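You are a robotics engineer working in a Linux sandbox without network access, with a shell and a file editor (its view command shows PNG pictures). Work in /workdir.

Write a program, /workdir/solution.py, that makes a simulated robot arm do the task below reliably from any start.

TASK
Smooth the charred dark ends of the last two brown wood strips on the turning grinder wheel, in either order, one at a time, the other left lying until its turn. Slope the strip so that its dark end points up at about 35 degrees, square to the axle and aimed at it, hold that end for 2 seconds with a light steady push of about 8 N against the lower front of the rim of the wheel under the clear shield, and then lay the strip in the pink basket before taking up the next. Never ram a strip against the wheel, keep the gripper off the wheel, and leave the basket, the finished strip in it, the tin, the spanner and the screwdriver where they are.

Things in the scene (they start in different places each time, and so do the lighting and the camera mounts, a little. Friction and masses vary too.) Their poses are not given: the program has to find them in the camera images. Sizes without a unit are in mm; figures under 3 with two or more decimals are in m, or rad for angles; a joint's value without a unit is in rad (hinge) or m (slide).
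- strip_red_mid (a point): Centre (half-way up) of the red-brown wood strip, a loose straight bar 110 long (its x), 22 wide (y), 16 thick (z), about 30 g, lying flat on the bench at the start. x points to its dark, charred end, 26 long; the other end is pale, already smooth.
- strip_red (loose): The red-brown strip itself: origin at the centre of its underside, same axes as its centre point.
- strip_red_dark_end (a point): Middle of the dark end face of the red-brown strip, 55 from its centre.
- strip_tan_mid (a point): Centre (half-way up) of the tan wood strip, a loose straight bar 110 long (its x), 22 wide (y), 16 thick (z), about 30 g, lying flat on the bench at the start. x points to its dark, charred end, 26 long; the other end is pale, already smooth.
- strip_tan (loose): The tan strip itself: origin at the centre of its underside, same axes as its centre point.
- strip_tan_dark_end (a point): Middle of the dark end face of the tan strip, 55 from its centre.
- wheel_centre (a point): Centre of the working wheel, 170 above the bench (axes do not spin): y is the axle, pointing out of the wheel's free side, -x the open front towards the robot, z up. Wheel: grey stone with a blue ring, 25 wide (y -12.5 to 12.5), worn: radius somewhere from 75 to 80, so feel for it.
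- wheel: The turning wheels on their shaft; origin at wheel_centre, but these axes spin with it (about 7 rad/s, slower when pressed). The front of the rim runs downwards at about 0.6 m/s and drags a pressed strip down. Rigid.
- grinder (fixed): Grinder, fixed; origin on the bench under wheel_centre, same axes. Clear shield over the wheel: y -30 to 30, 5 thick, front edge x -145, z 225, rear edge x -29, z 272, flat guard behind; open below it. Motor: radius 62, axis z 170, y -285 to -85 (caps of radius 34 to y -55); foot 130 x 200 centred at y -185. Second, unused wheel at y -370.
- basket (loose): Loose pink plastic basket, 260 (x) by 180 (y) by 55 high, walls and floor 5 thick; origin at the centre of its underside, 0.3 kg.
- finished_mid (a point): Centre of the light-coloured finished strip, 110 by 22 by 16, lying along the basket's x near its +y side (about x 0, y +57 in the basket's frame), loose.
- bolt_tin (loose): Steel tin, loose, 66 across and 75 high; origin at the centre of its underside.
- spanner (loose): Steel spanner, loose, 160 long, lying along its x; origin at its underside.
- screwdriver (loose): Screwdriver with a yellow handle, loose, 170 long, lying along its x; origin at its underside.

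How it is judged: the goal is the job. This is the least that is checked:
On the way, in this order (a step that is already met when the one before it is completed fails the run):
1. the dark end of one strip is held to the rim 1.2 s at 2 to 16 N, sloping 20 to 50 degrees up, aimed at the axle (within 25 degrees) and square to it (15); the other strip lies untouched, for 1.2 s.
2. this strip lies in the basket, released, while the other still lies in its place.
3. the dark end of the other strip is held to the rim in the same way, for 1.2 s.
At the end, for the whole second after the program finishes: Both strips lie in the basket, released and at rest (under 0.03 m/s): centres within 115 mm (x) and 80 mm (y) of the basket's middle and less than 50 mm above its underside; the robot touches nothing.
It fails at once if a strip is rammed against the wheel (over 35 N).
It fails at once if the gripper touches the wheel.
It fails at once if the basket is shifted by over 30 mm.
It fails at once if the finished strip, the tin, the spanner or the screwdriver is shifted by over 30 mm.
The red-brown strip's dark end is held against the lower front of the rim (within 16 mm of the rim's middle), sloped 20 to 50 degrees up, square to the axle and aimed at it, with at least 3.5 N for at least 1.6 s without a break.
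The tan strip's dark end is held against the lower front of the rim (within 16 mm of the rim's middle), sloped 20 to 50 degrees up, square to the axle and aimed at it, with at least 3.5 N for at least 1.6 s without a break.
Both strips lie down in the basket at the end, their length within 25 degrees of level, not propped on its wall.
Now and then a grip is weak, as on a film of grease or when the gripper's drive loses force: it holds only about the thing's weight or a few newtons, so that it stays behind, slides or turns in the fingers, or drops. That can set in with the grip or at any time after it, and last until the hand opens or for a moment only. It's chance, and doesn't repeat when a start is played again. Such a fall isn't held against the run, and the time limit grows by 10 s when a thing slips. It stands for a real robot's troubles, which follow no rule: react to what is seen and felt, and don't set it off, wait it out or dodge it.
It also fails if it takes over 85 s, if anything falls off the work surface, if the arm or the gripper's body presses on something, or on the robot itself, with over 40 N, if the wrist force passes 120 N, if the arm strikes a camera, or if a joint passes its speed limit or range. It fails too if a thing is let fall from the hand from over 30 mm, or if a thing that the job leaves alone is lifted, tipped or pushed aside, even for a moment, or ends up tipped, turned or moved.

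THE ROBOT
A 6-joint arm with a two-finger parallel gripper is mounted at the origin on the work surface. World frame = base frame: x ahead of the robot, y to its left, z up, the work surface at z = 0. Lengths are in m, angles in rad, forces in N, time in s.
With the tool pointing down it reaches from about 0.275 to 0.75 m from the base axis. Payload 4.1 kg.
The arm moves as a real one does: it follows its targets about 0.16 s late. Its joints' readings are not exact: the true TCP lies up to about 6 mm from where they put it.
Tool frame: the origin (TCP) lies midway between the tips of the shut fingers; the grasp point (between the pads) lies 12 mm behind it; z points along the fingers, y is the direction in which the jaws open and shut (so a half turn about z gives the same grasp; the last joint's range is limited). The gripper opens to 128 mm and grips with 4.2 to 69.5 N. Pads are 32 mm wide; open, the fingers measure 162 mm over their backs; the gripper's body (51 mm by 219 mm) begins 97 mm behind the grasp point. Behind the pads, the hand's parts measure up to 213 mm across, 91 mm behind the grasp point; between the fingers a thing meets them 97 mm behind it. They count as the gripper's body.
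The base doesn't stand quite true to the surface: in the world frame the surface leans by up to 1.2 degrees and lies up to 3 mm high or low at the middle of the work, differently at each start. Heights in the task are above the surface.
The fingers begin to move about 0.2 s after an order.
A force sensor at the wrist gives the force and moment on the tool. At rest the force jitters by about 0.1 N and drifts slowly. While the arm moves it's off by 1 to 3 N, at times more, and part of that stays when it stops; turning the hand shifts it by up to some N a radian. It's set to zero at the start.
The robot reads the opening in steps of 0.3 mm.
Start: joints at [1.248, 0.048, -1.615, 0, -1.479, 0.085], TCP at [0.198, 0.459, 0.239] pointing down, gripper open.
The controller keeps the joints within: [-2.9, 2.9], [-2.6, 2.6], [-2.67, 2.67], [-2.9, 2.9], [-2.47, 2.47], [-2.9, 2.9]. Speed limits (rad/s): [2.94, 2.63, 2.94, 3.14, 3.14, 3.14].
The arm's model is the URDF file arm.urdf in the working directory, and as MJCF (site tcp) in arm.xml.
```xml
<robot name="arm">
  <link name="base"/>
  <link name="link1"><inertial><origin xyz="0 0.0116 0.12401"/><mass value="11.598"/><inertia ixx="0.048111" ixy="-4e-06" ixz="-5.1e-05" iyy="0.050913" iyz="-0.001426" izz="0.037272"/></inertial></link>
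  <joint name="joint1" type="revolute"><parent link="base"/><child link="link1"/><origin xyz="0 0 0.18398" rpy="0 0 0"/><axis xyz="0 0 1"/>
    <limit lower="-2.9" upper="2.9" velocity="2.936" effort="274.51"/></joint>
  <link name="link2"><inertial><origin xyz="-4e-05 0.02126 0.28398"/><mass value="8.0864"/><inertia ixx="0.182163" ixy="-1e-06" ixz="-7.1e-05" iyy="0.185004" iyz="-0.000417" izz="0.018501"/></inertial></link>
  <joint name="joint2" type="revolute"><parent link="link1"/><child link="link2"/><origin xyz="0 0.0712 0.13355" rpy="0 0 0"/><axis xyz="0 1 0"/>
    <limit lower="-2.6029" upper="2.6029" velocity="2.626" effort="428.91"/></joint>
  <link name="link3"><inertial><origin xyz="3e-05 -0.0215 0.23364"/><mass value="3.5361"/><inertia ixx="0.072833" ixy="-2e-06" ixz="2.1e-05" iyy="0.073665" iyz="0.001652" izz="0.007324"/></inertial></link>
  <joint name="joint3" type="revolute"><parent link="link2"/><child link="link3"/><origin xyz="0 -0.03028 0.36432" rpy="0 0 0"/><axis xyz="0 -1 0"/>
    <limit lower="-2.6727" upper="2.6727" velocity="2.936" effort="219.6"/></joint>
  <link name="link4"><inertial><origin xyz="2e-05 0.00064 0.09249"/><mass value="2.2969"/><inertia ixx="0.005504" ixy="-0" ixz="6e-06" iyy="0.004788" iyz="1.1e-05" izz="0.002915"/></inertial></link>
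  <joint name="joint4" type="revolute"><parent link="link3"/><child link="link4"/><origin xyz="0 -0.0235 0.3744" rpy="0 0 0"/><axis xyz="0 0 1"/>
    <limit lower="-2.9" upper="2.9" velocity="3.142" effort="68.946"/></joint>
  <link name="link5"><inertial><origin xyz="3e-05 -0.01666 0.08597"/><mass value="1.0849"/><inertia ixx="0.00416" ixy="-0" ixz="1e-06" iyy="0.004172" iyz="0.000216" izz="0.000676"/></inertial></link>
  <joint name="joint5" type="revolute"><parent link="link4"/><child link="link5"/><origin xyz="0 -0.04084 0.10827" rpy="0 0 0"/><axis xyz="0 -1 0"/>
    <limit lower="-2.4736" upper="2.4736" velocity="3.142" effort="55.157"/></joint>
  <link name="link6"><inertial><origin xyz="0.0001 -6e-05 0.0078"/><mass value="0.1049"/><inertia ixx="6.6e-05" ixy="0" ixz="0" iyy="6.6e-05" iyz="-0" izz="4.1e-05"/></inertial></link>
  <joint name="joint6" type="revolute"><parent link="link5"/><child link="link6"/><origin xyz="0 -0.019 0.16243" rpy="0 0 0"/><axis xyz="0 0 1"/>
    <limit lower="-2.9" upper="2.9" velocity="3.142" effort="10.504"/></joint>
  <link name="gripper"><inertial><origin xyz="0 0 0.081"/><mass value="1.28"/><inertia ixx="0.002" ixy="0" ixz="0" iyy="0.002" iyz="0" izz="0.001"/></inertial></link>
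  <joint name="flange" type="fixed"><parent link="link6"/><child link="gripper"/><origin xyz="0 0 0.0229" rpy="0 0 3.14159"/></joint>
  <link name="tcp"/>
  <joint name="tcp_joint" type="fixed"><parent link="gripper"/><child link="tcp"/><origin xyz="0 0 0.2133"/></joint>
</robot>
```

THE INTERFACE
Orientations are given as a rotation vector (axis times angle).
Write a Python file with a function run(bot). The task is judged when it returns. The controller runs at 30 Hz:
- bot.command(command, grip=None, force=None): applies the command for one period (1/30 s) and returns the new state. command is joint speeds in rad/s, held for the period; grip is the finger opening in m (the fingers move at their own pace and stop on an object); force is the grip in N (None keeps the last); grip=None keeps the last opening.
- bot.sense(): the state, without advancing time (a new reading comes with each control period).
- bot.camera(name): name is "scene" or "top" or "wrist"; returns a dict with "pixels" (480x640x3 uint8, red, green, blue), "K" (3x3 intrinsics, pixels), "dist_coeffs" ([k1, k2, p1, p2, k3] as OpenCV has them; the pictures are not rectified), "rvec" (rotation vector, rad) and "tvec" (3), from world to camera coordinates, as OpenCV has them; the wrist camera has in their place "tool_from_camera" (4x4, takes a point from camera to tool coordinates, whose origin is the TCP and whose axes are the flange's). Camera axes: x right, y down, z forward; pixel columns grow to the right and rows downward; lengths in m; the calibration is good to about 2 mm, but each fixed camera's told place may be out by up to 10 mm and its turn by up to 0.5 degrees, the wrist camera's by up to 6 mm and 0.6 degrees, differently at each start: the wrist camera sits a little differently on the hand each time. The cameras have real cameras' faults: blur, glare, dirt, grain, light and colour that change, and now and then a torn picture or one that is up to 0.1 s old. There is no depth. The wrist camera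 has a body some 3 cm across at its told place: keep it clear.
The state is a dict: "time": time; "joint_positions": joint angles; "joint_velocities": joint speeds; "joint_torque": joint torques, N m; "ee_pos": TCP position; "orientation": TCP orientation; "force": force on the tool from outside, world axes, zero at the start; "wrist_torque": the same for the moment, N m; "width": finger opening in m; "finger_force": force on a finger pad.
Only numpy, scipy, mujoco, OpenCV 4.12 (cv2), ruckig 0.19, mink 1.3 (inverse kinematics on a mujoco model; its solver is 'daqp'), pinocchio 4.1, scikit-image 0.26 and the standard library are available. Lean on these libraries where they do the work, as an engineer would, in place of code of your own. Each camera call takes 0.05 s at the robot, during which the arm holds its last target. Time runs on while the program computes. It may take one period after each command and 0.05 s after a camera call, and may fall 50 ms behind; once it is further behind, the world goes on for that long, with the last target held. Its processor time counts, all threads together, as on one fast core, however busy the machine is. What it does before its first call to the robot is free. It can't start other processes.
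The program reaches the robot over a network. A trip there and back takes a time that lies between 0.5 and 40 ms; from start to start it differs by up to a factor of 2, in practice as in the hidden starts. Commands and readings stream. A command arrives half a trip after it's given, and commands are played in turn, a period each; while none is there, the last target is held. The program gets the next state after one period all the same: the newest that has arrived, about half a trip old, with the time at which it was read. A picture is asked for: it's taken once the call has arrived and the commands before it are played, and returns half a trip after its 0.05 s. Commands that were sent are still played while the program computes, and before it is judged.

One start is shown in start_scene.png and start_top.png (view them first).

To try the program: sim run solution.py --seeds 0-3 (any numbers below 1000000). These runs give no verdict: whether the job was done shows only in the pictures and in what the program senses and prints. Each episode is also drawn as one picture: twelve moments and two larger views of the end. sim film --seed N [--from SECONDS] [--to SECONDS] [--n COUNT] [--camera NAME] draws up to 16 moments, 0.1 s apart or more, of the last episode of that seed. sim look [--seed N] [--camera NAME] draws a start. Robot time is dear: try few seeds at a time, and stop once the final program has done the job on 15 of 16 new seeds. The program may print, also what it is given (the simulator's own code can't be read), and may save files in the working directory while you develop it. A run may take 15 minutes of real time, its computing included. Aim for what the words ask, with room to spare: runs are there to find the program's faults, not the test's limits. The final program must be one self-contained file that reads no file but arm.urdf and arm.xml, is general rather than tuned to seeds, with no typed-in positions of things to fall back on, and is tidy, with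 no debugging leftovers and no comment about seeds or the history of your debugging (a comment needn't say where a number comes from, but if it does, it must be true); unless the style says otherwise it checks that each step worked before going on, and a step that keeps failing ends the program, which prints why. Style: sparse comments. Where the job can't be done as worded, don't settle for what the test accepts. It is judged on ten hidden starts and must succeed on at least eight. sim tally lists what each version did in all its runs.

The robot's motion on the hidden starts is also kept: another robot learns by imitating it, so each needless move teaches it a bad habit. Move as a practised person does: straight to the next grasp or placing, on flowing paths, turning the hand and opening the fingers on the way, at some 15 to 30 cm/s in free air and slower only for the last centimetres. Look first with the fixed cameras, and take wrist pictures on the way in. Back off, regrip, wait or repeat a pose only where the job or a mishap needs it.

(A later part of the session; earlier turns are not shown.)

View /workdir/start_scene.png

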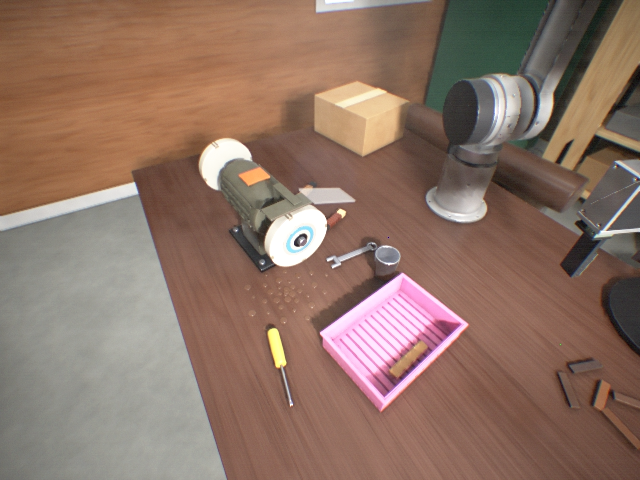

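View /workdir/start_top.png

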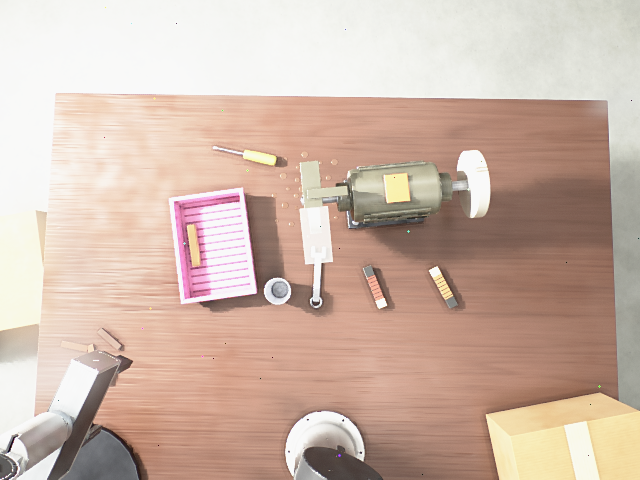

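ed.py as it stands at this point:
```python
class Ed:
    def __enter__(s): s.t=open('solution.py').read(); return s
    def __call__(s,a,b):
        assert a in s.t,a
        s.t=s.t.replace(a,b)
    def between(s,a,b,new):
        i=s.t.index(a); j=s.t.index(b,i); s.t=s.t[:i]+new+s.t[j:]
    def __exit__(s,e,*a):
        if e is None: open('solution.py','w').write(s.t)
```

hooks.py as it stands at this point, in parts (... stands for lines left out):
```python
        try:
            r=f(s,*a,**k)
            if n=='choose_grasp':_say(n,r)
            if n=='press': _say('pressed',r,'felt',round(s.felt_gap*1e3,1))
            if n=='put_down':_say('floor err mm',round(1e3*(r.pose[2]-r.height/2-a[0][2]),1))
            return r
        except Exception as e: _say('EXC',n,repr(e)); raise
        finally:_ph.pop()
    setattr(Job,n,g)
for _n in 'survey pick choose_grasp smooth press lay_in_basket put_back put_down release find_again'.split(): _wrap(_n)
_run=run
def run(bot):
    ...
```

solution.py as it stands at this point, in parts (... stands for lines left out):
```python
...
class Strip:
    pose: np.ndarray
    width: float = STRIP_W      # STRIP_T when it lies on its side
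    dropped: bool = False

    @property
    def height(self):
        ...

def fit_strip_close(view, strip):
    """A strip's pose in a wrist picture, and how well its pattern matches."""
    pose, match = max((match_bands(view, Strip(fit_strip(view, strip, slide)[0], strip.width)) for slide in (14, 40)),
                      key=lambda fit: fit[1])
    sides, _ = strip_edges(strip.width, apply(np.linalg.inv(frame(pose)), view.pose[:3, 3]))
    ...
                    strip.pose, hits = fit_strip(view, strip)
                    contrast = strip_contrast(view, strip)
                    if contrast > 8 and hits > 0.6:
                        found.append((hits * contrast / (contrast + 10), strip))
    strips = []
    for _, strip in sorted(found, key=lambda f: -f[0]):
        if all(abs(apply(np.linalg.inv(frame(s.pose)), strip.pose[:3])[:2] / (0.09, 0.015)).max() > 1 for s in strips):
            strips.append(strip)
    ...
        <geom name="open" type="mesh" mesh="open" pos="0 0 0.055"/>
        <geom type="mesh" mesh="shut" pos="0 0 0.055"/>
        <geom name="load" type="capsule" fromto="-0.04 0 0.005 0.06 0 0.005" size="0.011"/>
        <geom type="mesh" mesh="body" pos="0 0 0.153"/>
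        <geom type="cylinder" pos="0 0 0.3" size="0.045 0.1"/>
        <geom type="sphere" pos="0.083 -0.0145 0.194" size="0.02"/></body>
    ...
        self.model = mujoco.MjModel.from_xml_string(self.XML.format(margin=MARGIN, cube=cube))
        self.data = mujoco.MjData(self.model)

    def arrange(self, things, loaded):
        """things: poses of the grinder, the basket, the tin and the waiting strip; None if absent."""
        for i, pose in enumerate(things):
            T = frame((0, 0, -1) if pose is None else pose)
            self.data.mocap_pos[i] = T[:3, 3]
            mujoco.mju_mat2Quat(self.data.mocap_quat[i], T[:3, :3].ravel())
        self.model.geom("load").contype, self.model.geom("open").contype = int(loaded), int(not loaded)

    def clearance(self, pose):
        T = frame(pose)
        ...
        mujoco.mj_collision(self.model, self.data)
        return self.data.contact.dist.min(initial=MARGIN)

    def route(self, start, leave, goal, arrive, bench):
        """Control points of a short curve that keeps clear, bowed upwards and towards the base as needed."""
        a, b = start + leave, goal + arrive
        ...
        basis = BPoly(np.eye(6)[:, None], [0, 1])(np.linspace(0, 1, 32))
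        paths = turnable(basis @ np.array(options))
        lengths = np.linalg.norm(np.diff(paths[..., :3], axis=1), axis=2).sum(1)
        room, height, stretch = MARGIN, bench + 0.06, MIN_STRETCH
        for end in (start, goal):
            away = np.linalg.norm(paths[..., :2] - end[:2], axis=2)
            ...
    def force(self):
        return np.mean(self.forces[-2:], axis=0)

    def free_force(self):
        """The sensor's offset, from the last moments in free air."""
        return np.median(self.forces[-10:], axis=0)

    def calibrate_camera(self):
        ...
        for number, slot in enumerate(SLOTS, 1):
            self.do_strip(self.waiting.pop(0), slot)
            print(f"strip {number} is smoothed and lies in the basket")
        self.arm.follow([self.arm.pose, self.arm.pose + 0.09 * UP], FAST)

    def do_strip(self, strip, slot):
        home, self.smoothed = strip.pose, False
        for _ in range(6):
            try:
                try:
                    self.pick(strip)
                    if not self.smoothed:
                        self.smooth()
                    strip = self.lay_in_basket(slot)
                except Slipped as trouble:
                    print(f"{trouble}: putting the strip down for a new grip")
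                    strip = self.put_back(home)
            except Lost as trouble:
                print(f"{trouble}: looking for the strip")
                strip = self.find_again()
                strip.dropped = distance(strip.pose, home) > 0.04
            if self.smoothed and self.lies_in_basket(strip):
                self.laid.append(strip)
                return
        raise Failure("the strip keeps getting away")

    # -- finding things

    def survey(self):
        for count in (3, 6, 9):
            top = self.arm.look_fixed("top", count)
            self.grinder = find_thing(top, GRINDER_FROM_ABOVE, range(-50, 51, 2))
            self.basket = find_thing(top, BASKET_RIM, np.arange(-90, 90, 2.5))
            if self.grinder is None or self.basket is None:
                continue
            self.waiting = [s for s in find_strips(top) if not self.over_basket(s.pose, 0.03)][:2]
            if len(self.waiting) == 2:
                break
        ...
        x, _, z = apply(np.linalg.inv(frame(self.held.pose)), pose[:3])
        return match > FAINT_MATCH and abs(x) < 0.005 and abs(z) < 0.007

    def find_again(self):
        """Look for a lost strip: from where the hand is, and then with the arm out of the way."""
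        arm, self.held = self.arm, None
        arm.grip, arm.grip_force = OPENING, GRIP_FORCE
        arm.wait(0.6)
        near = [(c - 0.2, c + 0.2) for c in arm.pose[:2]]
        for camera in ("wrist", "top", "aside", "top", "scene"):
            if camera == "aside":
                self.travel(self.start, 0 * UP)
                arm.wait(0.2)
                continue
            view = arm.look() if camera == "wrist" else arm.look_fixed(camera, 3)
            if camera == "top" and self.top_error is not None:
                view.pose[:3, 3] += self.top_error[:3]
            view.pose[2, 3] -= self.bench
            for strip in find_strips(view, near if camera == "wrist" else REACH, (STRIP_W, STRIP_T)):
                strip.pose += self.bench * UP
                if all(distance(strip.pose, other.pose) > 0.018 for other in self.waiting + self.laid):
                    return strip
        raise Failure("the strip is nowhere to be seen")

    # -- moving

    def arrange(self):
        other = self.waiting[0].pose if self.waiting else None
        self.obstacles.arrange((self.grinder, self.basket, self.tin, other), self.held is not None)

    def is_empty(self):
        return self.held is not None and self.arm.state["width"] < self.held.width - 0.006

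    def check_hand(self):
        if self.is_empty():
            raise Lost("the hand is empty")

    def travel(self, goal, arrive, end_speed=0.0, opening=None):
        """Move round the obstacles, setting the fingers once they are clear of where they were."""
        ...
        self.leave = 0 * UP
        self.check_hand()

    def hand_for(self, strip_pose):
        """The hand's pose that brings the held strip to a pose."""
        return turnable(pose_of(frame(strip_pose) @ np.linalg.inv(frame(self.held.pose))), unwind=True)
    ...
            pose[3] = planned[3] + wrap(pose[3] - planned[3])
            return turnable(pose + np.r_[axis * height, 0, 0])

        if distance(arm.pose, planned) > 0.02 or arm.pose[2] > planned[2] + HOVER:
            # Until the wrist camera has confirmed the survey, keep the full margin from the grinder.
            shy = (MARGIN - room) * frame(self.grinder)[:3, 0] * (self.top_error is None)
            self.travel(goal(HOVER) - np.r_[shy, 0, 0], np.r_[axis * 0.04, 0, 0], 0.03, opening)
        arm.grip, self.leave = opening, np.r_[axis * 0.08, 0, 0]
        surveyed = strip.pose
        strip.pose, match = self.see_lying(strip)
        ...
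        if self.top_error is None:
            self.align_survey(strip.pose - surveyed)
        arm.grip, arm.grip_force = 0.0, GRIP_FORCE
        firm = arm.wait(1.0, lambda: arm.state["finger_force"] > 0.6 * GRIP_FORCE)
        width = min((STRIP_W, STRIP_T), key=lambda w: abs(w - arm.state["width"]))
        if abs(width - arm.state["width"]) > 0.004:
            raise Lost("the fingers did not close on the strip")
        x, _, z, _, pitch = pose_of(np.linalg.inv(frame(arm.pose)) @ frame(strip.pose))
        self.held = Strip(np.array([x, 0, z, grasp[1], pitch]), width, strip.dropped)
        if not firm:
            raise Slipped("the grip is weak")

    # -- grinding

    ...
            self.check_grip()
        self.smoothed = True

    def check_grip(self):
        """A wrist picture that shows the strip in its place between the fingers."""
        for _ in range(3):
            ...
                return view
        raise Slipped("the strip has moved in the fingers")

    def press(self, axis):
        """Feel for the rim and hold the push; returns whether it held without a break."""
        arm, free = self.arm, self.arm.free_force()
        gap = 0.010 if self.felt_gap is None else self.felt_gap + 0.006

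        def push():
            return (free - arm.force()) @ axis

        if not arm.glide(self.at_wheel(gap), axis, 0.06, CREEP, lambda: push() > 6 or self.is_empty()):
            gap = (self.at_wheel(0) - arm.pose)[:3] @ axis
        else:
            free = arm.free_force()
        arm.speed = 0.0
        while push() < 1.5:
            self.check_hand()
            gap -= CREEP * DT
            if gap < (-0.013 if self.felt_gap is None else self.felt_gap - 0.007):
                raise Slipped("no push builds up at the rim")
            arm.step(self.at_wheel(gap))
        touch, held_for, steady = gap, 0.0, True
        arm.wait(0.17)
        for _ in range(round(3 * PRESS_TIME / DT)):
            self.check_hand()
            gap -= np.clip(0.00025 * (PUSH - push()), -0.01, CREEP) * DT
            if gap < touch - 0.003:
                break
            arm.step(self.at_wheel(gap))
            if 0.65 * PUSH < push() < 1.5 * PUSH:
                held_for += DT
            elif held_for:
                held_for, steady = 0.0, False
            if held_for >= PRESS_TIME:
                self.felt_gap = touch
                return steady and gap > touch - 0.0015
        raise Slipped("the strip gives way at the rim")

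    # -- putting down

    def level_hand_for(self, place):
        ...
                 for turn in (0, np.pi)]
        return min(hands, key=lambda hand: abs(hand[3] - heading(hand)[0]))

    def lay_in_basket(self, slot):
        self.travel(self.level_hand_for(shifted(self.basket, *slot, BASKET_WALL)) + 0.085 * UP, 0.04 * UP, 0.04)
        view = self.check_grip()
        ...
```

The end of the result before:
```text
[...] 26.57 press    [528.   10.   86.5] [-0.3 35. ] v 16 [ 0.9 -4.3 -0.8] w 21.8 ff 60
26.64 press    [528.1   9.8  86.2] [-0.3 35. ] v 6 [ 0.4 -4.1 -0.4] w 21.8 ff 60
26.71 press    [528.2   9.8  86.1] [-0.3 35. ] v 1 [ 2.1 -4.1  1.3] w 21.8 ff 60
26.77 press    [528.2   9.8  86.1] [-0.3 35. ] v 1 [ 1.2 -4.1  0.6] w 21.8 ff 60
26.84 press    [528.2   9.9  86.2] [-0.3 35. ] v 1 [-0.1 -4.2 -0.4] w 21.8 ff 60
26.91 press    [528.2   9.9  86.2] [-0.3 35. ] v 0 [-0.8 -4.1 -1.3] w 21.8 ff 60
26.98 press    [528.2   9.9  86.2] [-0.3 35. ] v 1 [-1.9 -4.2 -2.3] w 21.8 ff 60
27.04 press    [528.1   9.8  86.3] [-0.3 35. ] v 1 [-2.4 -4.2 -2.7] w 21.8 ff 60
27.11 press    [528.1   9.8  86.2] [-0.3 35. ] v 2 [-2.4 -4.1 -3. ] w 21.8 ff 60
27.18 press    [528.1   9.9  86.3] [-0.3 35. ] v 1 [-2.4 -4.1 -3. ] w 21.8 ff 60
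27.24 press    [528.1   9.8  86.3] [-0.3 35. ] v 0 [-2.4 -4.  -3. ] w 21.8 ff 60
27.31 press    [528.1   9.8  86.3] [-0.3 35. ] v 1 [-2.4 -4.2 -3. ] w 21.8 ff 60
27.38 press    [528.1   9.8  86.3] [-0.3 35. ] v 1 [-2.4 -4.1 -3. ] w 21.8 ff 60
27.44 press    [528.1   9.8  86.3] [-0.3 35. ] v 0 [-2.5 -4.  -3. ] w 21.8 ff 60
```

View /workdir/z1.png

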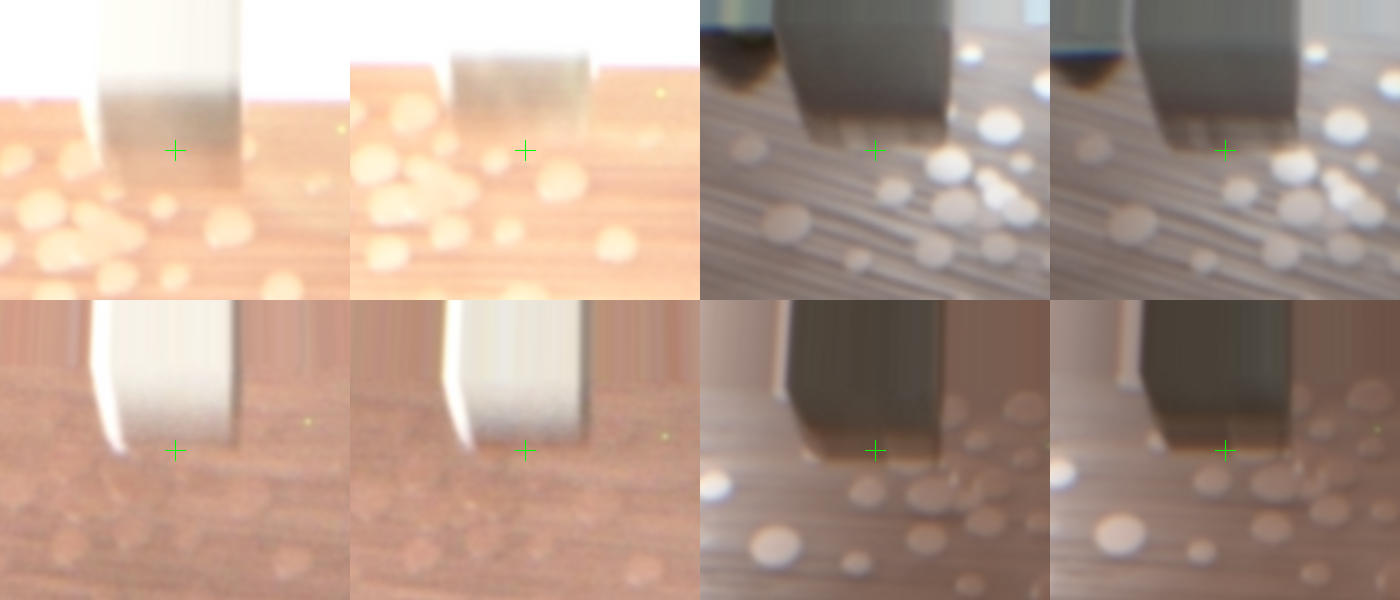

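```bash
cd /workdir; python - <<'E'
from ed import Ed
with Ed() as r:
    r('''        <geom type="box" pos="0 0 0.153"''' if 0 else '''        <geom type="mesh" mesh="body"''','''        <geom name="hanging" type="capsule" fromto="0 0 0 0 0 -0.05" size="0.012"/>
        <geom type="mesh" mesh="body"''')
    r("def arrange(self, things, loaded)","def arrange(self, things, loaded, hanging)")
    r('''int(loaded), int(not loaded)''','''int(loaded), int(not loaded)
        self.model.geom("hanging").contype = int(hanging)''')
    r("goal, arrive, bench):","goal, arrive, height):");r("room, height, stretch = MARGIN, bench + 0.06, MIN_STRETCH","room, stretch = MARGIN, MIN_STRETCH")
    r("    dropped: bool = False\n","    dropped: bool = False       # it lies where it fell\n    askew: bool = False         # it may hang from the fingers at any angle\n    score: float = 0.0\n")
    r('''                        found.append((hits * contrast / (contrast + 10), strip))''','''                        strip.score = hits * contrast / (contrast + 10)
                        found.append(strip)''')
    r("for _, strip in sorted(found, key=lambda f: -f[0]):","for strip in sorted(found, key=lambda strip: -strip.score):")
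    r("for slide in (14, 40))","for slide in (14, 32, 56))")
    r.between("    def do_strip","    # -- finding things",'''    def do_strip(self, strip, slot):
        original, self.smoothed = strip, False
        for _ in range(6):
            try:
                strip = self.attempt(strip, slot, original)
            except Lost as trouble:
                print(f"{trouble}: looking for the strip")
                strip = None
            if strip is None:
                strip = self.find_again()
                strip.dropped = distance(strip.pose, original.pose) > 0.045
            if self.smoothed and self.lies_in_basket(strip):
                self.laid.append(strip)
                return
        raise Failure("the strip keeps getting away")

    def attempt(self, strip, slot, original):
        """One grip's worth of work. Returns the strip as it was laid down, or None if that has yet to be seen."""
        try:
            self.pick(strip)
            if not self.smoothed:
                self.smooth()
            return self.lay_in_basket(slot)
        except Slipped as trouble:
            print(f"{trouble}: putting the strip down")
            self.held.askew = True
            if self.smoothed:
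                return self.lay_in_basket((0.6 * slot[0], slot[1]))
            return self.put_back(original.pose)

''')
    r.between("    def find_again","    # -- moving",'''    def find_again(self):
        """Look for the strip: from where the hand is, and then with the arm out of the way."""
        arm, self.held = self.arm, None
        arm.grip, arm.grip_force = STRIP_W + 0.014, GRIP_FORCE
        if arm.pose[2] < self.bench + HOVER:
            arm.follow([arm.pose, np.r_[arm.pose[:2], self.bench + HOVER + 0.005, arm.pose[3:]]], SLOW)
        arm.wait(0.4)
        near = [(c - 0.2, c + 0.2) for c in arm.pose[:2]]
        strip = self.stray_in(arm.look(), near, 0.6) or self.stray_in(self.look_down(3), REACH, 0.65)
        if strip is None:
            self.travel(self.start, 0 * UP)
            arm.wait(0.2)
            strip = self.stray_in(self.look_down(6), REACH, 0.4) or self.stray_in(arm.look_fixed("scene", 3), REACH, 0.5)
        if strip is None:
            raise Failure("the strip is nowhere to be seen")
        return strip

    def look_down(self, count):
        view = self.arm.look_fixed("top", count)
        if self.top_error is not None:
            view.pose[:3, 3] += self.top_error[:3]
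        return view

    def stray_in(self, view, area, least):
        """The clearest strip in the picture that is not accounted for, or None."""
        view.pose[2, 3] -= self.bench
        for strip in find_strips(view, area, (STRIP_W, STRIP_T)):
            strip.pose += self.bench * UP
            known = any(distance(strip.pose, other.pose) < 0.018 for other in self.waiting + self.laid)
            if not known and strip.score > (0.6 if self.over_basket(strip.pose, 0.02) else least):
                return strip
        return None

''')
    r("other), self.held is not None)","other), self.held is not None,\n                               self.held is not None and self.held.askew)")
    r.between("    def check_hand","    def hand_for",'''    def is_weak(self):
        held = self.held
        return held is not None and not held.askew and self.arm.state["finger_force"] < 0.6 * GRIP_FORCE

    def grip_fails(self):
        return self.is_empty() or self.is_weak()

    def feel_grip(self):
        if self.is_empty():
            raise Lost("the hand is empty")
        if self.is_weak():
            raise Slipped("the grip is weak")

    def check_grip(self):
        """A wrist picture that shows the strip in its place between the fingers."""
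        for _ in range(3):
            self.feel_grip()
            view = self.arm.look()
            if self.held.askew or self.still_sits(view):
                return view
        raise Slipped("the strip has moved in the fingers")

    def travel(self, goal, arrive, end_speed=0.0, opening=None):
        """Move round the obstacles, setting the fingers once they are clear of where they were."""
        arm, start, askew = self.arm, self.arm.pose, self.held is not None and self.held.askew
        self.arrange()

        def watch():
            if opening and np.linalg.norm((arm.pose - start)[:3]) > 0.06:
                arm.grip = opening
            return self.grip_fails()

        while True:
            route = self.obstacles.route(arm.pose, self.leave, goal, arrive, self.bench + (0.09 if askew else 0.06))
            arrived = arm.follow(route, 0.18 if askew else FAST, end_speed, watch)
            self.leave = 0.03 * UP
            if arrived:
                return
            self.check_grip()

''')
    i=r.t.rindex("    def check_grip");r.t=r.t[:i]+r.t[r.t.index("    def press"):]
    r('''        firm = arm.wait(1.0,''','''        arm.wait(0.7,''')
    r('''        if not firm:
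            raise Slipped("the grip is weak")
''','''        self.feel_grip()
''')
    r.between("    def press(","    # -- putting down",'''    def press(self, axis):
        """Feel for the rim and hold the push; returns False if the strip may have moved in the fingers."""
        arm, free = self.arm, self.arm.free_force()
        expected = 0.0 if self.felt_gap is None else self.felt_gap
        gap = 0.010 if self.felt_gap is None else max(expected, 0) + 0.006

        def push():
            return (free - arm.force()) @ axis

        if arm.glide(self.at_wheel(gap), axis, 0.07, CREEP, lambda: push() > 6 or self.grip_fails()):
            free = arm.free_force()
        else:
            gap = (self.at_wheel(0) - arm.pose)[:3] @ axis
        arm.speed, touch, touching_for, held_for, steady = 0.0, gap, 0.0, 0.0, True
        while held_for < PRESS_TIME:
            self.feel_grip()
            if push() < 1.5 and steady and not held_for:
                gap, touch, touching_for = gap - CREEP * DT, gap, 0.0
                free = arm.free_force(skip=5)
            else:
                touching_for += DT
                # The arm is late, so the force goes on rising for a while before any correction is due.
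                if touching_for > 0.2:
                    gap -= max(0.00025 * (PUSH - push()), -0.01) * DT
            if 0.75 * PUSH < push() < 1.5 * PUSH:
                held_for += DT
            elif held_for:
                held_for, steady = 0.0, False
            if gap < max(expected - 0.013, touch - 0.003) or touching_for > 3 * PRESS_TIME:
                raise Slipped("the strip gives way at the rim")
            arm.step(self.at_wheel(gap))
        self.felt_gap = touch
        return steady and gap > max(expected - 0.006, touch - 0.0015)

''')
    r('''    def free_force(self):
        """The sensor's offset, from the last moments in free air."""
        return np.median(self.forces[-10:], axis=0)''','''    def free_force(self, skip=0):
        """The sensor's offset, from the last moments in free air, less the newest `skip` readings."""
        return np.median(self.forces[-10 - skip:][:10], axis=0)''')
    r.between("    def lay_in_basket","\n\ndef run(",'''    def carry_over(self, place):
        self.travel(self.level_hand_for(place) + 0.085 * UP, (0.08 if self.held.askew else 0.04) * UP, 0.04)

    def lay_in_basket(self, slot):
        self.carry_over(shifted(self.basket, *slot, BASKET_WALL))
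        view = self.check_grip()
        if not self.laid:
            pose, hits = max((fit_edges(view, BASKET_LIP, self.basket + z * UP, (0.006, 0.006, 0.006, 0.01, 0),
                                        24, (8, 5, 3, 2), PINK) for z in (0, 0.008, -0.008)), key=lambda fit: fit[1])
            if hits > 0.5:
                self.basket = pose
        return self.put_down(shifted(self.basket, *slot, BASKET_WALL))

    def put_back(self, home):
        """Lay the strip where it first lay, clear of the grinder."""
        place = np.r_[home[:2], self.bench, home[3], 0]
        ahead = apply(np.linalg.inv(frame(self.grinder)), place[:3])[0]
        place[:3] -= max(0, ahead + 0.185) * frame(self.grinder)[:3, 0]
        if distance(self.arm.pose, place) > 0.04 or abs(self.arm.pose[3] - self.level_hand_for(place)[3]) > 0.5:
            self.carry_over(place)
        return self.put_down(place)

    def put_down(self, place):
        """Lower the strip on to the surface and let go. In a soft grip it yields as it lands, and turns level.

        Returns the strip if it is then seen lying between the fingers.
        """
        arm, held, free = self.arm, self.held, self.arm.free_force()
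        goal, speed, soften_at = self.level_hand_for(place) + 0.001 * UP, SLOW, 0.025
        seated = not (held.askew or held.dropped or abs(held.pose[4]) > 0.1)
        if not seated:
            goal[2], speed, soften_at = place[2] + TIP_GAP + 0.002, 0.06, 0.05

        def watch():
            load = arm.force()[2] - free[2]
            if arm.pose[2] < goal[2] + soften_at or load > 5:
                arm.grip_force = SOFT_GRIP
            return self.is_empty() or load > 18

        arm.glide(goal, -UP[:3], speed, stop=watch)
        laid = Strip(pose_of(frame(arm.pose) @ frame(held.pose)) * (1, 1, 1, 1, 0), held.width)
        arm.grip, self.held, self.leave = held.width + 0.014, None, 0.1 * UP
        if not arm.wait(1.0, lambda: arm.state["width"] > held.width + 0.005):
            raise Failure("the fingers do not open")
        for _ in range(2 * seated):
            pose, match = fit_strip_close(arm.look(), laid)
            if match > FAINT_MATCH and distance(pose, laid.pose) < 0.01:
                return Strip(pose, held.width)
        return None
''')
    r('''        self.arm.follow([self.arm.pose, self.arm.pose + 0.09 * UP], FAST)''','''        if self.arm.pose[2] < self.bench + HOVER:
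            self.arm.follow([self.arm.pose, self.arm.pose + 0.09 * UP], FAST)''')
    r('''        if distance(arm.pose, planned) > 0.02 or arm.pose[2] > planned[2] + HOVER:''','''        if np.abs((arm.pose - goal(HOVER)) / (0.03, 0.03, 0.02, 0.2, 0.1)).max() > 1:''')
    r('''        arm.grip, self.leave = opening, np.r_''','''        if abs(arm.state["width"] - opening) > 0.002:
            arm.grip = opening
            arm.wait(0.6, lambda: abs(arm.state["width"] - opening) < 0.005)
        self.leave = np.r_''')
    r('''            arm.wait(0.6, lambda: abs(arm.state["width"] - opening) < 0.005)
''','')
    r('''        if abs(arm.state["width"] - opening) > 0.002:
            arm.grip = opening
        self.leave = np.r_''','''        arm.grip, self.leave = opening, np.r_''')
s=open('hooks.py').read()
s=s.replace("put_down release find","put_down find").replace("if n=='put_down':","if n=='put_down' and r:").replace("            if n=='press'","            if n=='find_again':_say('found',r)\n            if n=='press'")
open('hooks.py','w').write(s)
s=open('rep.py').read()
s=s.replace("print()\n","print()\nw=[round(l['time'],1) for l in log if l['ph'] in('smooth','press','lay_in_basket') and l['finger_force']<45];print('  weak',w[:1],w[-1:],len(w)) if w else 0\n")
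open('rep.py','w').write(s)
E
sed -n '/^class Job/,$p' solution.py
```

```text
class Job:
    def __init__(self, bot):
        self.obstacles = Obstacles()
        self.arm = Arm(bot)
        self.start = self.arm.pose
        self.grinder = self.basket = self.tin = self.top_error = self.felt_gap = None
        self.waiting, self.laid = [], []
        self.bench = 0.0
        self.held = None        # a Strip, with its pose in the hand's frame
        self.leave = 0 * UP     # the way out of the hand's present place
        self.smoothed = False

    def run(self):
        self.arm.calibrate_camera()
        self.survey()
        for number, slot in enumerate(SLOTS, 1):
            self.do_strip(self.waiting.pop(0), slot)
            print(f"strip {number} is smoothed and lies in the basket")
        if self.arm.pose[2] < self.bench + HOVER:
            self.arm.follow([self.arm.pose, self.arm.pose + 0.09 * UP], FAST)

    def do_strip(self, strip, slot):
        original, self.smoothed = strip, False
        for _ in range(6):
            try:
                strip = self.attempt(strip, slot, original)
            except Lost as trouble:
                print(f"{trouble}: looking for the strip")
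                strip = None
            if strip is None:
                strip = self.find_again()
                strip.dropped = distance(strip.pose, original.pose) > 0.045
            if self.smoothed and self.lies_in_basket(strip):
                self.laid.append(strip)
                return
        raise Failure("the strip keeps getting away")

    def attempt(self, strip, slot, original):
        """One grip's worth of work. Returns the strip as it was laid down, or None if that has yet to be seen."""
        try:
            self.pick(strip)
            if not self.smoothed:
                self.smooth()
            return self.lay_in_basket(slot)
        except Slipped as trouble:
            print(f"{trouble}: putting the strip down")
            self.held.askew = True
            if self.smoothed:
                return self.lay_in_basket((0.6 * slot[0], slot[1]))
            return self.put_back(original.pose)

    # -- finding things

    def survey(self):
        for count in (3, 6, 9):
            top = self.arm.look_fixed("top", count)
            self.grinder = find_thing(top, GRINDER_FROM_ABOVE, range(-50, 51, 2))
            self.basket = find_thing(top, BASKET_RIM, np.arange(-90, 90, 2.5))
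            if self.grinder is None or self.basket is None:
                continue
            self.waiting = [s for s in find_strips(top) if not self.over_basket(s.pose, 0.03)][:2]
            if len(self.waiting) == 2:
                break
        else:
            raise Failure("the top camera does not show the grinder, the basket and two strips")
        self.tin = find_thing(top, TIN_RIM, [0])
        self.waiting.sort(key=lambda strip: distance(strip.pose, self.grinder))
        views = top, self.arm.look_fixed("scene")
        self.basket = max((self.basket, self.basket + (0, 0, 0, np.pi, 0)),
                          key=lambda basket: sum(yellowness(view, basket) for view in views))

    def align_survey(self, error):
        """Move all that the top camera found by its error at the first strip."""
        self.top_error = error * (1, 1, 1, 0, 0)
        self.bench = error[2]
        for pose in (self.grinder, self.basket, self.tin, *(strip.pose for strip in self.waiting)):
            if pose is not None:
                pose += self.top_error

    def over_basket(self, pose, extra=0.0):
        x, y, _ = apply(np.linalg.inv(frame(self.basket)), pose[:3])
        return abs(x) < BASKET_L / 2 + extra and abs(y) < BASKET_W / 2 + extra

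    def lies_in_basket(self, strip):
        ends = [shifted(strip.pose, x) for x in (-STRIP_L / 2, STRIP_L / 2)]
        return all(self.over_basket(end) and end[2] < self.basket[2] + 0.04 for end in ends)

    def see_lying(self, strip):
        """The strip's pose and match from the wrist camera. A picture may be stale or torn, so two must agree."""
        seen = []
        for _ in range(6):
            pose, match = fit_strip_close(self.arm.look(), strip)
            if match > FAINT_MATCH:
                if any(np.abs(pose - other)[:3].max() < 0.003 for other in seen):
                    return pose, match
                seen.append(pose)
        raise Lost("the strip is not under the hand")

    def still_sits(self, view):
        """Whether the strip shows in the fingers as it was grasped. A turned one looks nearer or farther."""
        view = copy(view)
        view.pose = self.arm.camera_in_hand
        pose, match = match_bands(view, self.held)
        x, _, z = apply(np.linalg.inv(frame(self.held.pose)), pose[:3])
        return match > FAINT_MATCH and abs(x) < 0.005 and abs(z) < 0.007

    def find_again(self):
        """Look for the strip: from where the hand is, and then with the arm out of the way."""
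        arm, self.held = self.arm, None
        arm.grip, arm.grip_force = STRIP_W + 0.014, GRIP_FORCE
        if arm.pose[2] < self.bench + HOVER:
            arm.follow([arm.pose, np.r_[arm.pose[:2], self.bench + HOVER + 0.005, arm.pose[3:]]], SLOW)
        arm.wait(0.4)
        near = [(c - 0.2, c + 0.2) for c in arm.pose[:2]]
        strip = self.stray_in(arm.look(), near, 0.6) or self.stray_in(self.look_down(3), REACH, 0.65)
        if strip is None:
            self.travel(self.start, 0 * UP)
            arm.wait(0.2)
            strip = self.stray_in(self.look_down(6), REACH, 0.4) or self.stray_in(arm.look_fixed("scene", 3), REACH, 0.5)
        if strip is None:
            raise Failure("the strip is nowhere to be seen")
        return strip

    def look_down(self, count):
        view = self.arm.look_fixed("top", count)
        if self.top_error is not None:
            view.pose[:3, 3] += self.top_error[:3]
        return view

    def stray_in(self, view, area, least):
        """The clearest strip in the picture that is not accounted for, or None."""
        view.pose[2, 3] -= self.bench
        for strip in find_strips(view, area, (STRIP_W, STRIP_T)):
            strip.pose += self.bench * UP
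            known = any(distance(strip.pose, other.pose) < 0.018 for other in self.waiting + self.laid)
            if not known and strip.score > (0.6 if self.over_basket(strip.pose, 0.02) else least):
                return strip
        return None

    # -- moving

    def arrange(self):
        other = self.waiting[0].pose if self.waiting else None
        self.obstacles.arrange((self.grinder, self.basket, self.tin, other), self.held is not None,
                               self.held is not None and self.held.askew)

    def is_empty(self):
        return self.held is not None and self.arm.state["width"] < self.held.width - 0.006

    def is_weak(self):
        held = self.held
        return held is not None and not held.askew and self.arm.state["finger_force"] < 0.6 * GRIP_FORCE

    def grip_fails(self):
        return self.is_empty() or self.is_weak()

    def feel_grip(self):
        if self.is_empty():
            raise Lost("the hand is empty")
        if self.is_weak():
            raise Slipped("the grip is weak")

    def check_grip(self):
        """A wrist picture that shows the strip in its place between the fingers."""
        for _ in range(3):
            self.feel_grip()
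            view = self.arm.look()
            if self.held.askew or self.still_sits(view):
                return view
        raise Slipped("the strip has moved in the fingers")

    def travel(self, goal, arrive, end_speed=0.0, opening=None):
        """Move round the obstacles, setting the fingers once they are clear of where they were."""
        arm, start, askew = self.arm, self.arm.pose, self.held is not None and self.held.askew
        self.arrange()

        def watch():
            if opening and np.linalg.norm((arm.pose - start)[:3]) > 0.06:
                arm.grip = opening
            return self.grip_fails()

        while True:
            route = self.obstacles.route(arm.pose, self.leave, goal, arrive, self.bench + (0.09 if askew else 0.06))
            arrived = arm.follow(route, 0.18 if askew else FAST, end_speed, watch)
            self.leave = 0.03 * UP
            if arrived:
                return
            self.check_grip()

    def hand_for(self, strip_pose):
        """The hand's pose that brings the held strip to a pose."""
        return turnable(pose_of(frame(strip_pose) @ np.linalg.inv(frame(self.held.pose))), unwind=True)

    # -- picking up

    def grasp_pose(self, strip, offset, turn, lean, skew):
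        pose, gap = strip.pose.copy(), TIP_GAP
        if strip.dropped:
            # It may be propped on something, or lie against the spanner, which fingertips this high pass over.
            flat = (self.basket[2] + BASKET_WALL if self.over_basket(pose) else self.bench) + strip.height / 2
            pose[2], gap = np.clip(pose[2], flat - 0.003, flat + 0.004), 0.008
        rise = gap + 0.016 * abs(np.sin(lean)) - strip.height / 2
        return pose_of(frame(pose) @ frame((-offset, 0, rise, turn + skew, lean)))

    def choose_grasp(self, strip):
        """The plainest (offset, turn, lean, skew) that leaves room for the hand, and that room."""
        plain = [(offset, 0, 0, skew) for skew in (0, 0.2, -0.2) for offset in (GRIP_OFFSET, 0.002, 0.019, 0.028)]
        awkward = [(offset, turn, np.radians(lean), 0) for lean in (0, 15, -15, 28, -28, 40, -40)
                   for offset in (0, 0.02, -0.02, 0.038, -0.038) for turn in (0, np.pi)]
        rooms = {}
        for options, enough in ((plain[:4], 0.014), (plain, 0.008), (awkward, 0.01), (plain + awkward, 0.003)):
            for grasp in options:
                if grasp not in rooms:
                    wanted = self.grasp_pose(strip, *grasp)
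                    pose = turnable(wanted, unwind=True)
                    way_in = [shifted(pose, z=z) for z in np.linspace(0, HOVER, 6)]
                    askew = abs(wrap(pose[3] - wanted[3]) + grasp[3])
                    possible = heading(way_in)[1].min() > MIN_STRETCH and askew < 0.3
                    rooms[grasp] = min(map(self.obstacles.clearance, way_in)) if possible else -1
                if rooms[grasp] >= enough:
                    return grasp, rooms[grasp]
        raise Failure("there is no room for the hand at the strip")

    def pick(self, strip):
        arm = self.arm
        opening = strip.width + 0.022 if strip.dropped else OPENING
        self.arrange()
        grasp, room = self.choose_grasp(strip)
        planned = turnable(self.grasp_pose(strip, *grasp), unwind=True)
        axis = frame(planned)[:3, 2]

        def goal(height=0.0):
            # Where the last joint cannot turn far enough, the closing pads square the strip up.
            pose = self.grasp_pose(strip, *grasp)
            pose[3] = planned[3] + wrap(pose[3] - planned[3])
            return turnable(pose + np.r_[axis * height, 0, 0])

        if np.abs((arm.pose - goal(HOVER)) / (0.03, 0.03, 0.02, 0.2, 0.1)).max() > 1:
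            # Until the wrist camera has confirmed the survey, keep the full margin from the grinder.
            shy = (MARGIN - room) * frame(self.grinder)[:3, 0] * (self.top_error is None)
            self.travel(goal(HOVER) - np.r_[shy, 0, 0], np.r_[axis * 0.04, 0, 0], 0.03, opening)
        arm.grip, self.leave = opening, np.r_[axis * 0.08, 0, 0]
        surveyed = strip.pose
        strip.pose, match = self.see_lying(strip)
        free = arm.free_force()
        if match < CLEAR_MATCH and not strip.dropped:
            # Too faint a picture to give the height: feel for the bench.
            arm.glide(goal(0.005), axis, 0.08, CREEP)
            free = arm.free_force()
            if not arm.follow([arm.pose, goal(-0.014)], 0.004, stop=lambda: (arm.force() - free) @ axis > 2):
                strip.pose[2] = arm.pose[2] + 0.001 + strip.height / 2
            arm.glide(goal(), axis, 0.08)
        elif not arm.glide(goal(), axis, SLOW, stop=lambda: (arm.force() - free) @ axis > 8):
            arm.glide(shifted(arm.pose, z=0.005), axis, 0.05)
        if self.top_error is None:
            self.align_survey(strip.pose - surveyed)
        arm.grip, arm.grip_force = 0.0, GRIP_FORCE
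        arm.wait(0.7, lambda: arm.state["finger_force"] > 0.6 * GRIP_FORCE)
        width = min((STRIP_W, STRIP_T), key=lambda w: abs(w - arm.state["width"]))
        if abs(width - arm.state["width"]) > 0.004:
            raise Lost("the fingers did not close on the strip")
        x, _, z, _, pitch = pose_of(np.linalg.inv(frame(arm.pose)) @ frame(strip.pose))
        self.held = Strip(np.array([x, 0, z, grasp[1], pitch]), width, strip.dropped)
        self.feel_grip()

    # -- grinding

    def at_wheel(self, gap):
        """The hand's pose with the strip aimed at the axle, its dark end `gap` short of the rim."""
        aim = frame(self.grinder) @ frame((0, 0, AXLE_Z, 0, SLOPE))
        return self.hand_for(pose_of(aim @ frame((-WHEEL_R - gap - STRIP_L / 2, 0, 0))))

    def choose_stand_off(self, wanted):
        """The gap from which to look at the wheel: as wanted, unless the tin or the elbow forbids."""
        self.arrange()
        for gap in np.arange(wanted, 0.02, -0.004):
            pose = self.at_wheel(gap)
            if self.obstacles.clearance(pose) > 0.014 and heading(pose)[1] > MIN_STRETCH:
                return gap
        return 0.02

    def smooth(self):
        arm, (x, _, _, turn, pitch) = self.arm, self.held.pose
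        if turn or abs(pitch) > 0.1 or not -0.003 < x < 0.033 or self.held.dropped:
            raise Slipped("this grip does not suit the wheel")
        stand_off = self.choose_stand_off(STAND_OFF + GRIP_OFFSET - x)
        outwards = np.r_[frame(self.grinder)[:3, :3] @ (-0.04, 0, 0.01), 0, -0.1]
        self.travel(self.at_wheel(stand_off), outwards, 0.04)
        self.leave = outwards
        offset = rim_offset(self.check_grip(), self.grinder)
        if offset is not None:
            self.grinder = shifted(self.grinder, y=offset)
        axis = frame(self.at_wheel(0) + self.held.pose * (0, 0, 0, 0, 1))[:3, 0]
        try:
            steady = self.press(axis)
        finally:
            arm.glide(self.at_wheel(0.02), axis, SLOW, 0.08)
        if not steady:
            arm.glide(self.at_wheel(stand_off), axis, SLOW)
            self.check_grip()
        self.smoothed = True

    def press(self, axis):
        """Feel for the rim and hold the push; returns False if the strip may have moved in the fingers."""
        arm, free = self.arm, self.arm.free_force()
        expected = 0.0 if self.felt_gap is None else self.felt_gap
        gap = 0.010 if self.felt_gap is None else max(expected, 0) + 0.006

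        def push():
            return (free - arm.force()) @ axis

        if arm.glide(self.at_wheel(gap), axis, 0.07, CREEP, lambda: push() > 6 or self.grip_fails()):
            free = arm.free_force()
        else:
            gap = (self.at_wheel(0) - arm.pose)[:3] @ axis
        arm.speed, touch, touching_for, held_for, steady = 0.0, gap, 0.0, 0.0, True
        while held_for < PRESS_TIME:
            self.feel_grip()
            if push() < 1.5 and steady and not held_for:
                gap, touch, touching_for = gap - CREEP * DT, gap, 0.0
                free = arm.free_force(skip=5)
            else:
                touching_for += DT
                # The arm is late, so the force goes on rising for a while before any correction is due.
                if touching_for > 0.2:
                    gap -= max(0.00025 * (PUSH - push()), -0.01) * DT
            if 0.75 * PUSH < push() < 1.5 * PUSH:
                held_for += DT
            elif held_for:
                held_for, steady = 0.0, False
            if gap < max(expected - 0.013, touch - 0.003) or touching_for > 3 * PRESS_TIME:
                raise Slipped("the strip gives way at the rim")
            arm.step(self.at_wheel(gap))
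        self.felt_gap = touch
        return steady and gap > max(expected - 0.006, touch - 0.0015)

    # -- putting down

    def level_hand_for(self, place):
        """The hand's pose, near upright, that lays the held strip along a place on a surface."""
        lean = np.clip(self.held.pose[4], -0.1, 0.1)
        hands = [self.hand_for(place + (0, 0, self.held.height / 2, turn, self.held.pose[4] - lean))
                 for turn in (0, np.pi)]
        return min(hands, key=lambda hand: abs(hand[3] - heading(hand)[0]))

    def carry_over(self, place):
        self.travel(self.level_hand_for(place) + 0.085 * UP, (0.08 if self.held.askew else 0.04) * UP, 0.04)

    def lay_in_basket(self, slot):
        self.carry_over(shifted(self.basket, *slot, BASKET_WALL))
        view = self.check_grip()
        if not self.laid:
            pose, hits = max((fit_edges(view, BASKET_LIP, self.basket + z * UP, (0.006, 0.006, 0.006, 0.01, 0),
                                        24, (8, 5, 3, 2), PINK) for z in (0, 0.008, -0.008)), key=lambda fit: fit[1])
            if hits > 0.5:
                self.basket = pose
        return self.put_down(shifted(self.basket, *slot, BASKET_WALL))

    def put_back(self, home):
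        """Lay the strip where it first lay, clear of the grinder."""
        place = np.r_[home[:2], self.bench, home[3], 0]
        ahead = apply(np.linalg.inv(frame(self.grinder)), place[:3])[0]
        place[:3] -= max(0, ahead + 0.185) * frame(self.grinder)[:3, 0]
        if distance(self.arm.pose, place) > 0.04 or abs(self.arm.pose[3] - self.level_hand_for(place)[3]) > 0.5:
            self.carry_over(place)
        return self.put_down(place)

    def put_down(self, place):
        """Lower the strip on to the surface and let go. In a soft grip it yields as it lands, and turns level.

        Returns the strip if it is then seen lying between the fingers.
        """
        arm, held, free = self.arm, self.held, self.arm.free_force()
        goal, speed, soften_at = self.level_hand_for(place) + 0.001 * UP, SLOW, 0.025
        seated = not (held.askew or held.dropped or abs(held.pose[4]) > 0.1)
        if not seated:
            goal[2], speed, soften_at = place[2] + TIP_GAP + 0.002, 0.06, 0.05

        def watch():
            load = arm.force()[2] - free[2]
            if arm.pose[2] < goal[2] + soften_at or load > 5:
                arm.grip_force = SOFT_GRIP
            return self.is_empty() or load > 18

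        arm.glide(goal, -UP[:3], speed, stop=watch)
        laid = Strip(pose_of(frame(arm.pose) @ frame(held.pose)) * (1, 1, 1, 1, 0), held.width)
        arm.grip, self.held, self.leave = held.width + 0.014, None, 0.1 * UP
        if not arm.wait(1.0, lambda: arm.state["width"] > held.width + 0.005):
            raise Failure("the fingers do not open")
        for _ in range(2 * seated):
            pose, match = fit_strip_close(arm.look(), laid)
            if match > FAINT_MATCH and distance(pose, laid.pose) < 0.01:
                return Strip(pose, held.width)
        return None


def run(bot):
    job = Job(bot)
    try:
        job.run()
    except Failure as reason:
        print(f"stopped: {reason}")
    job.arm.wait(0.2)
```

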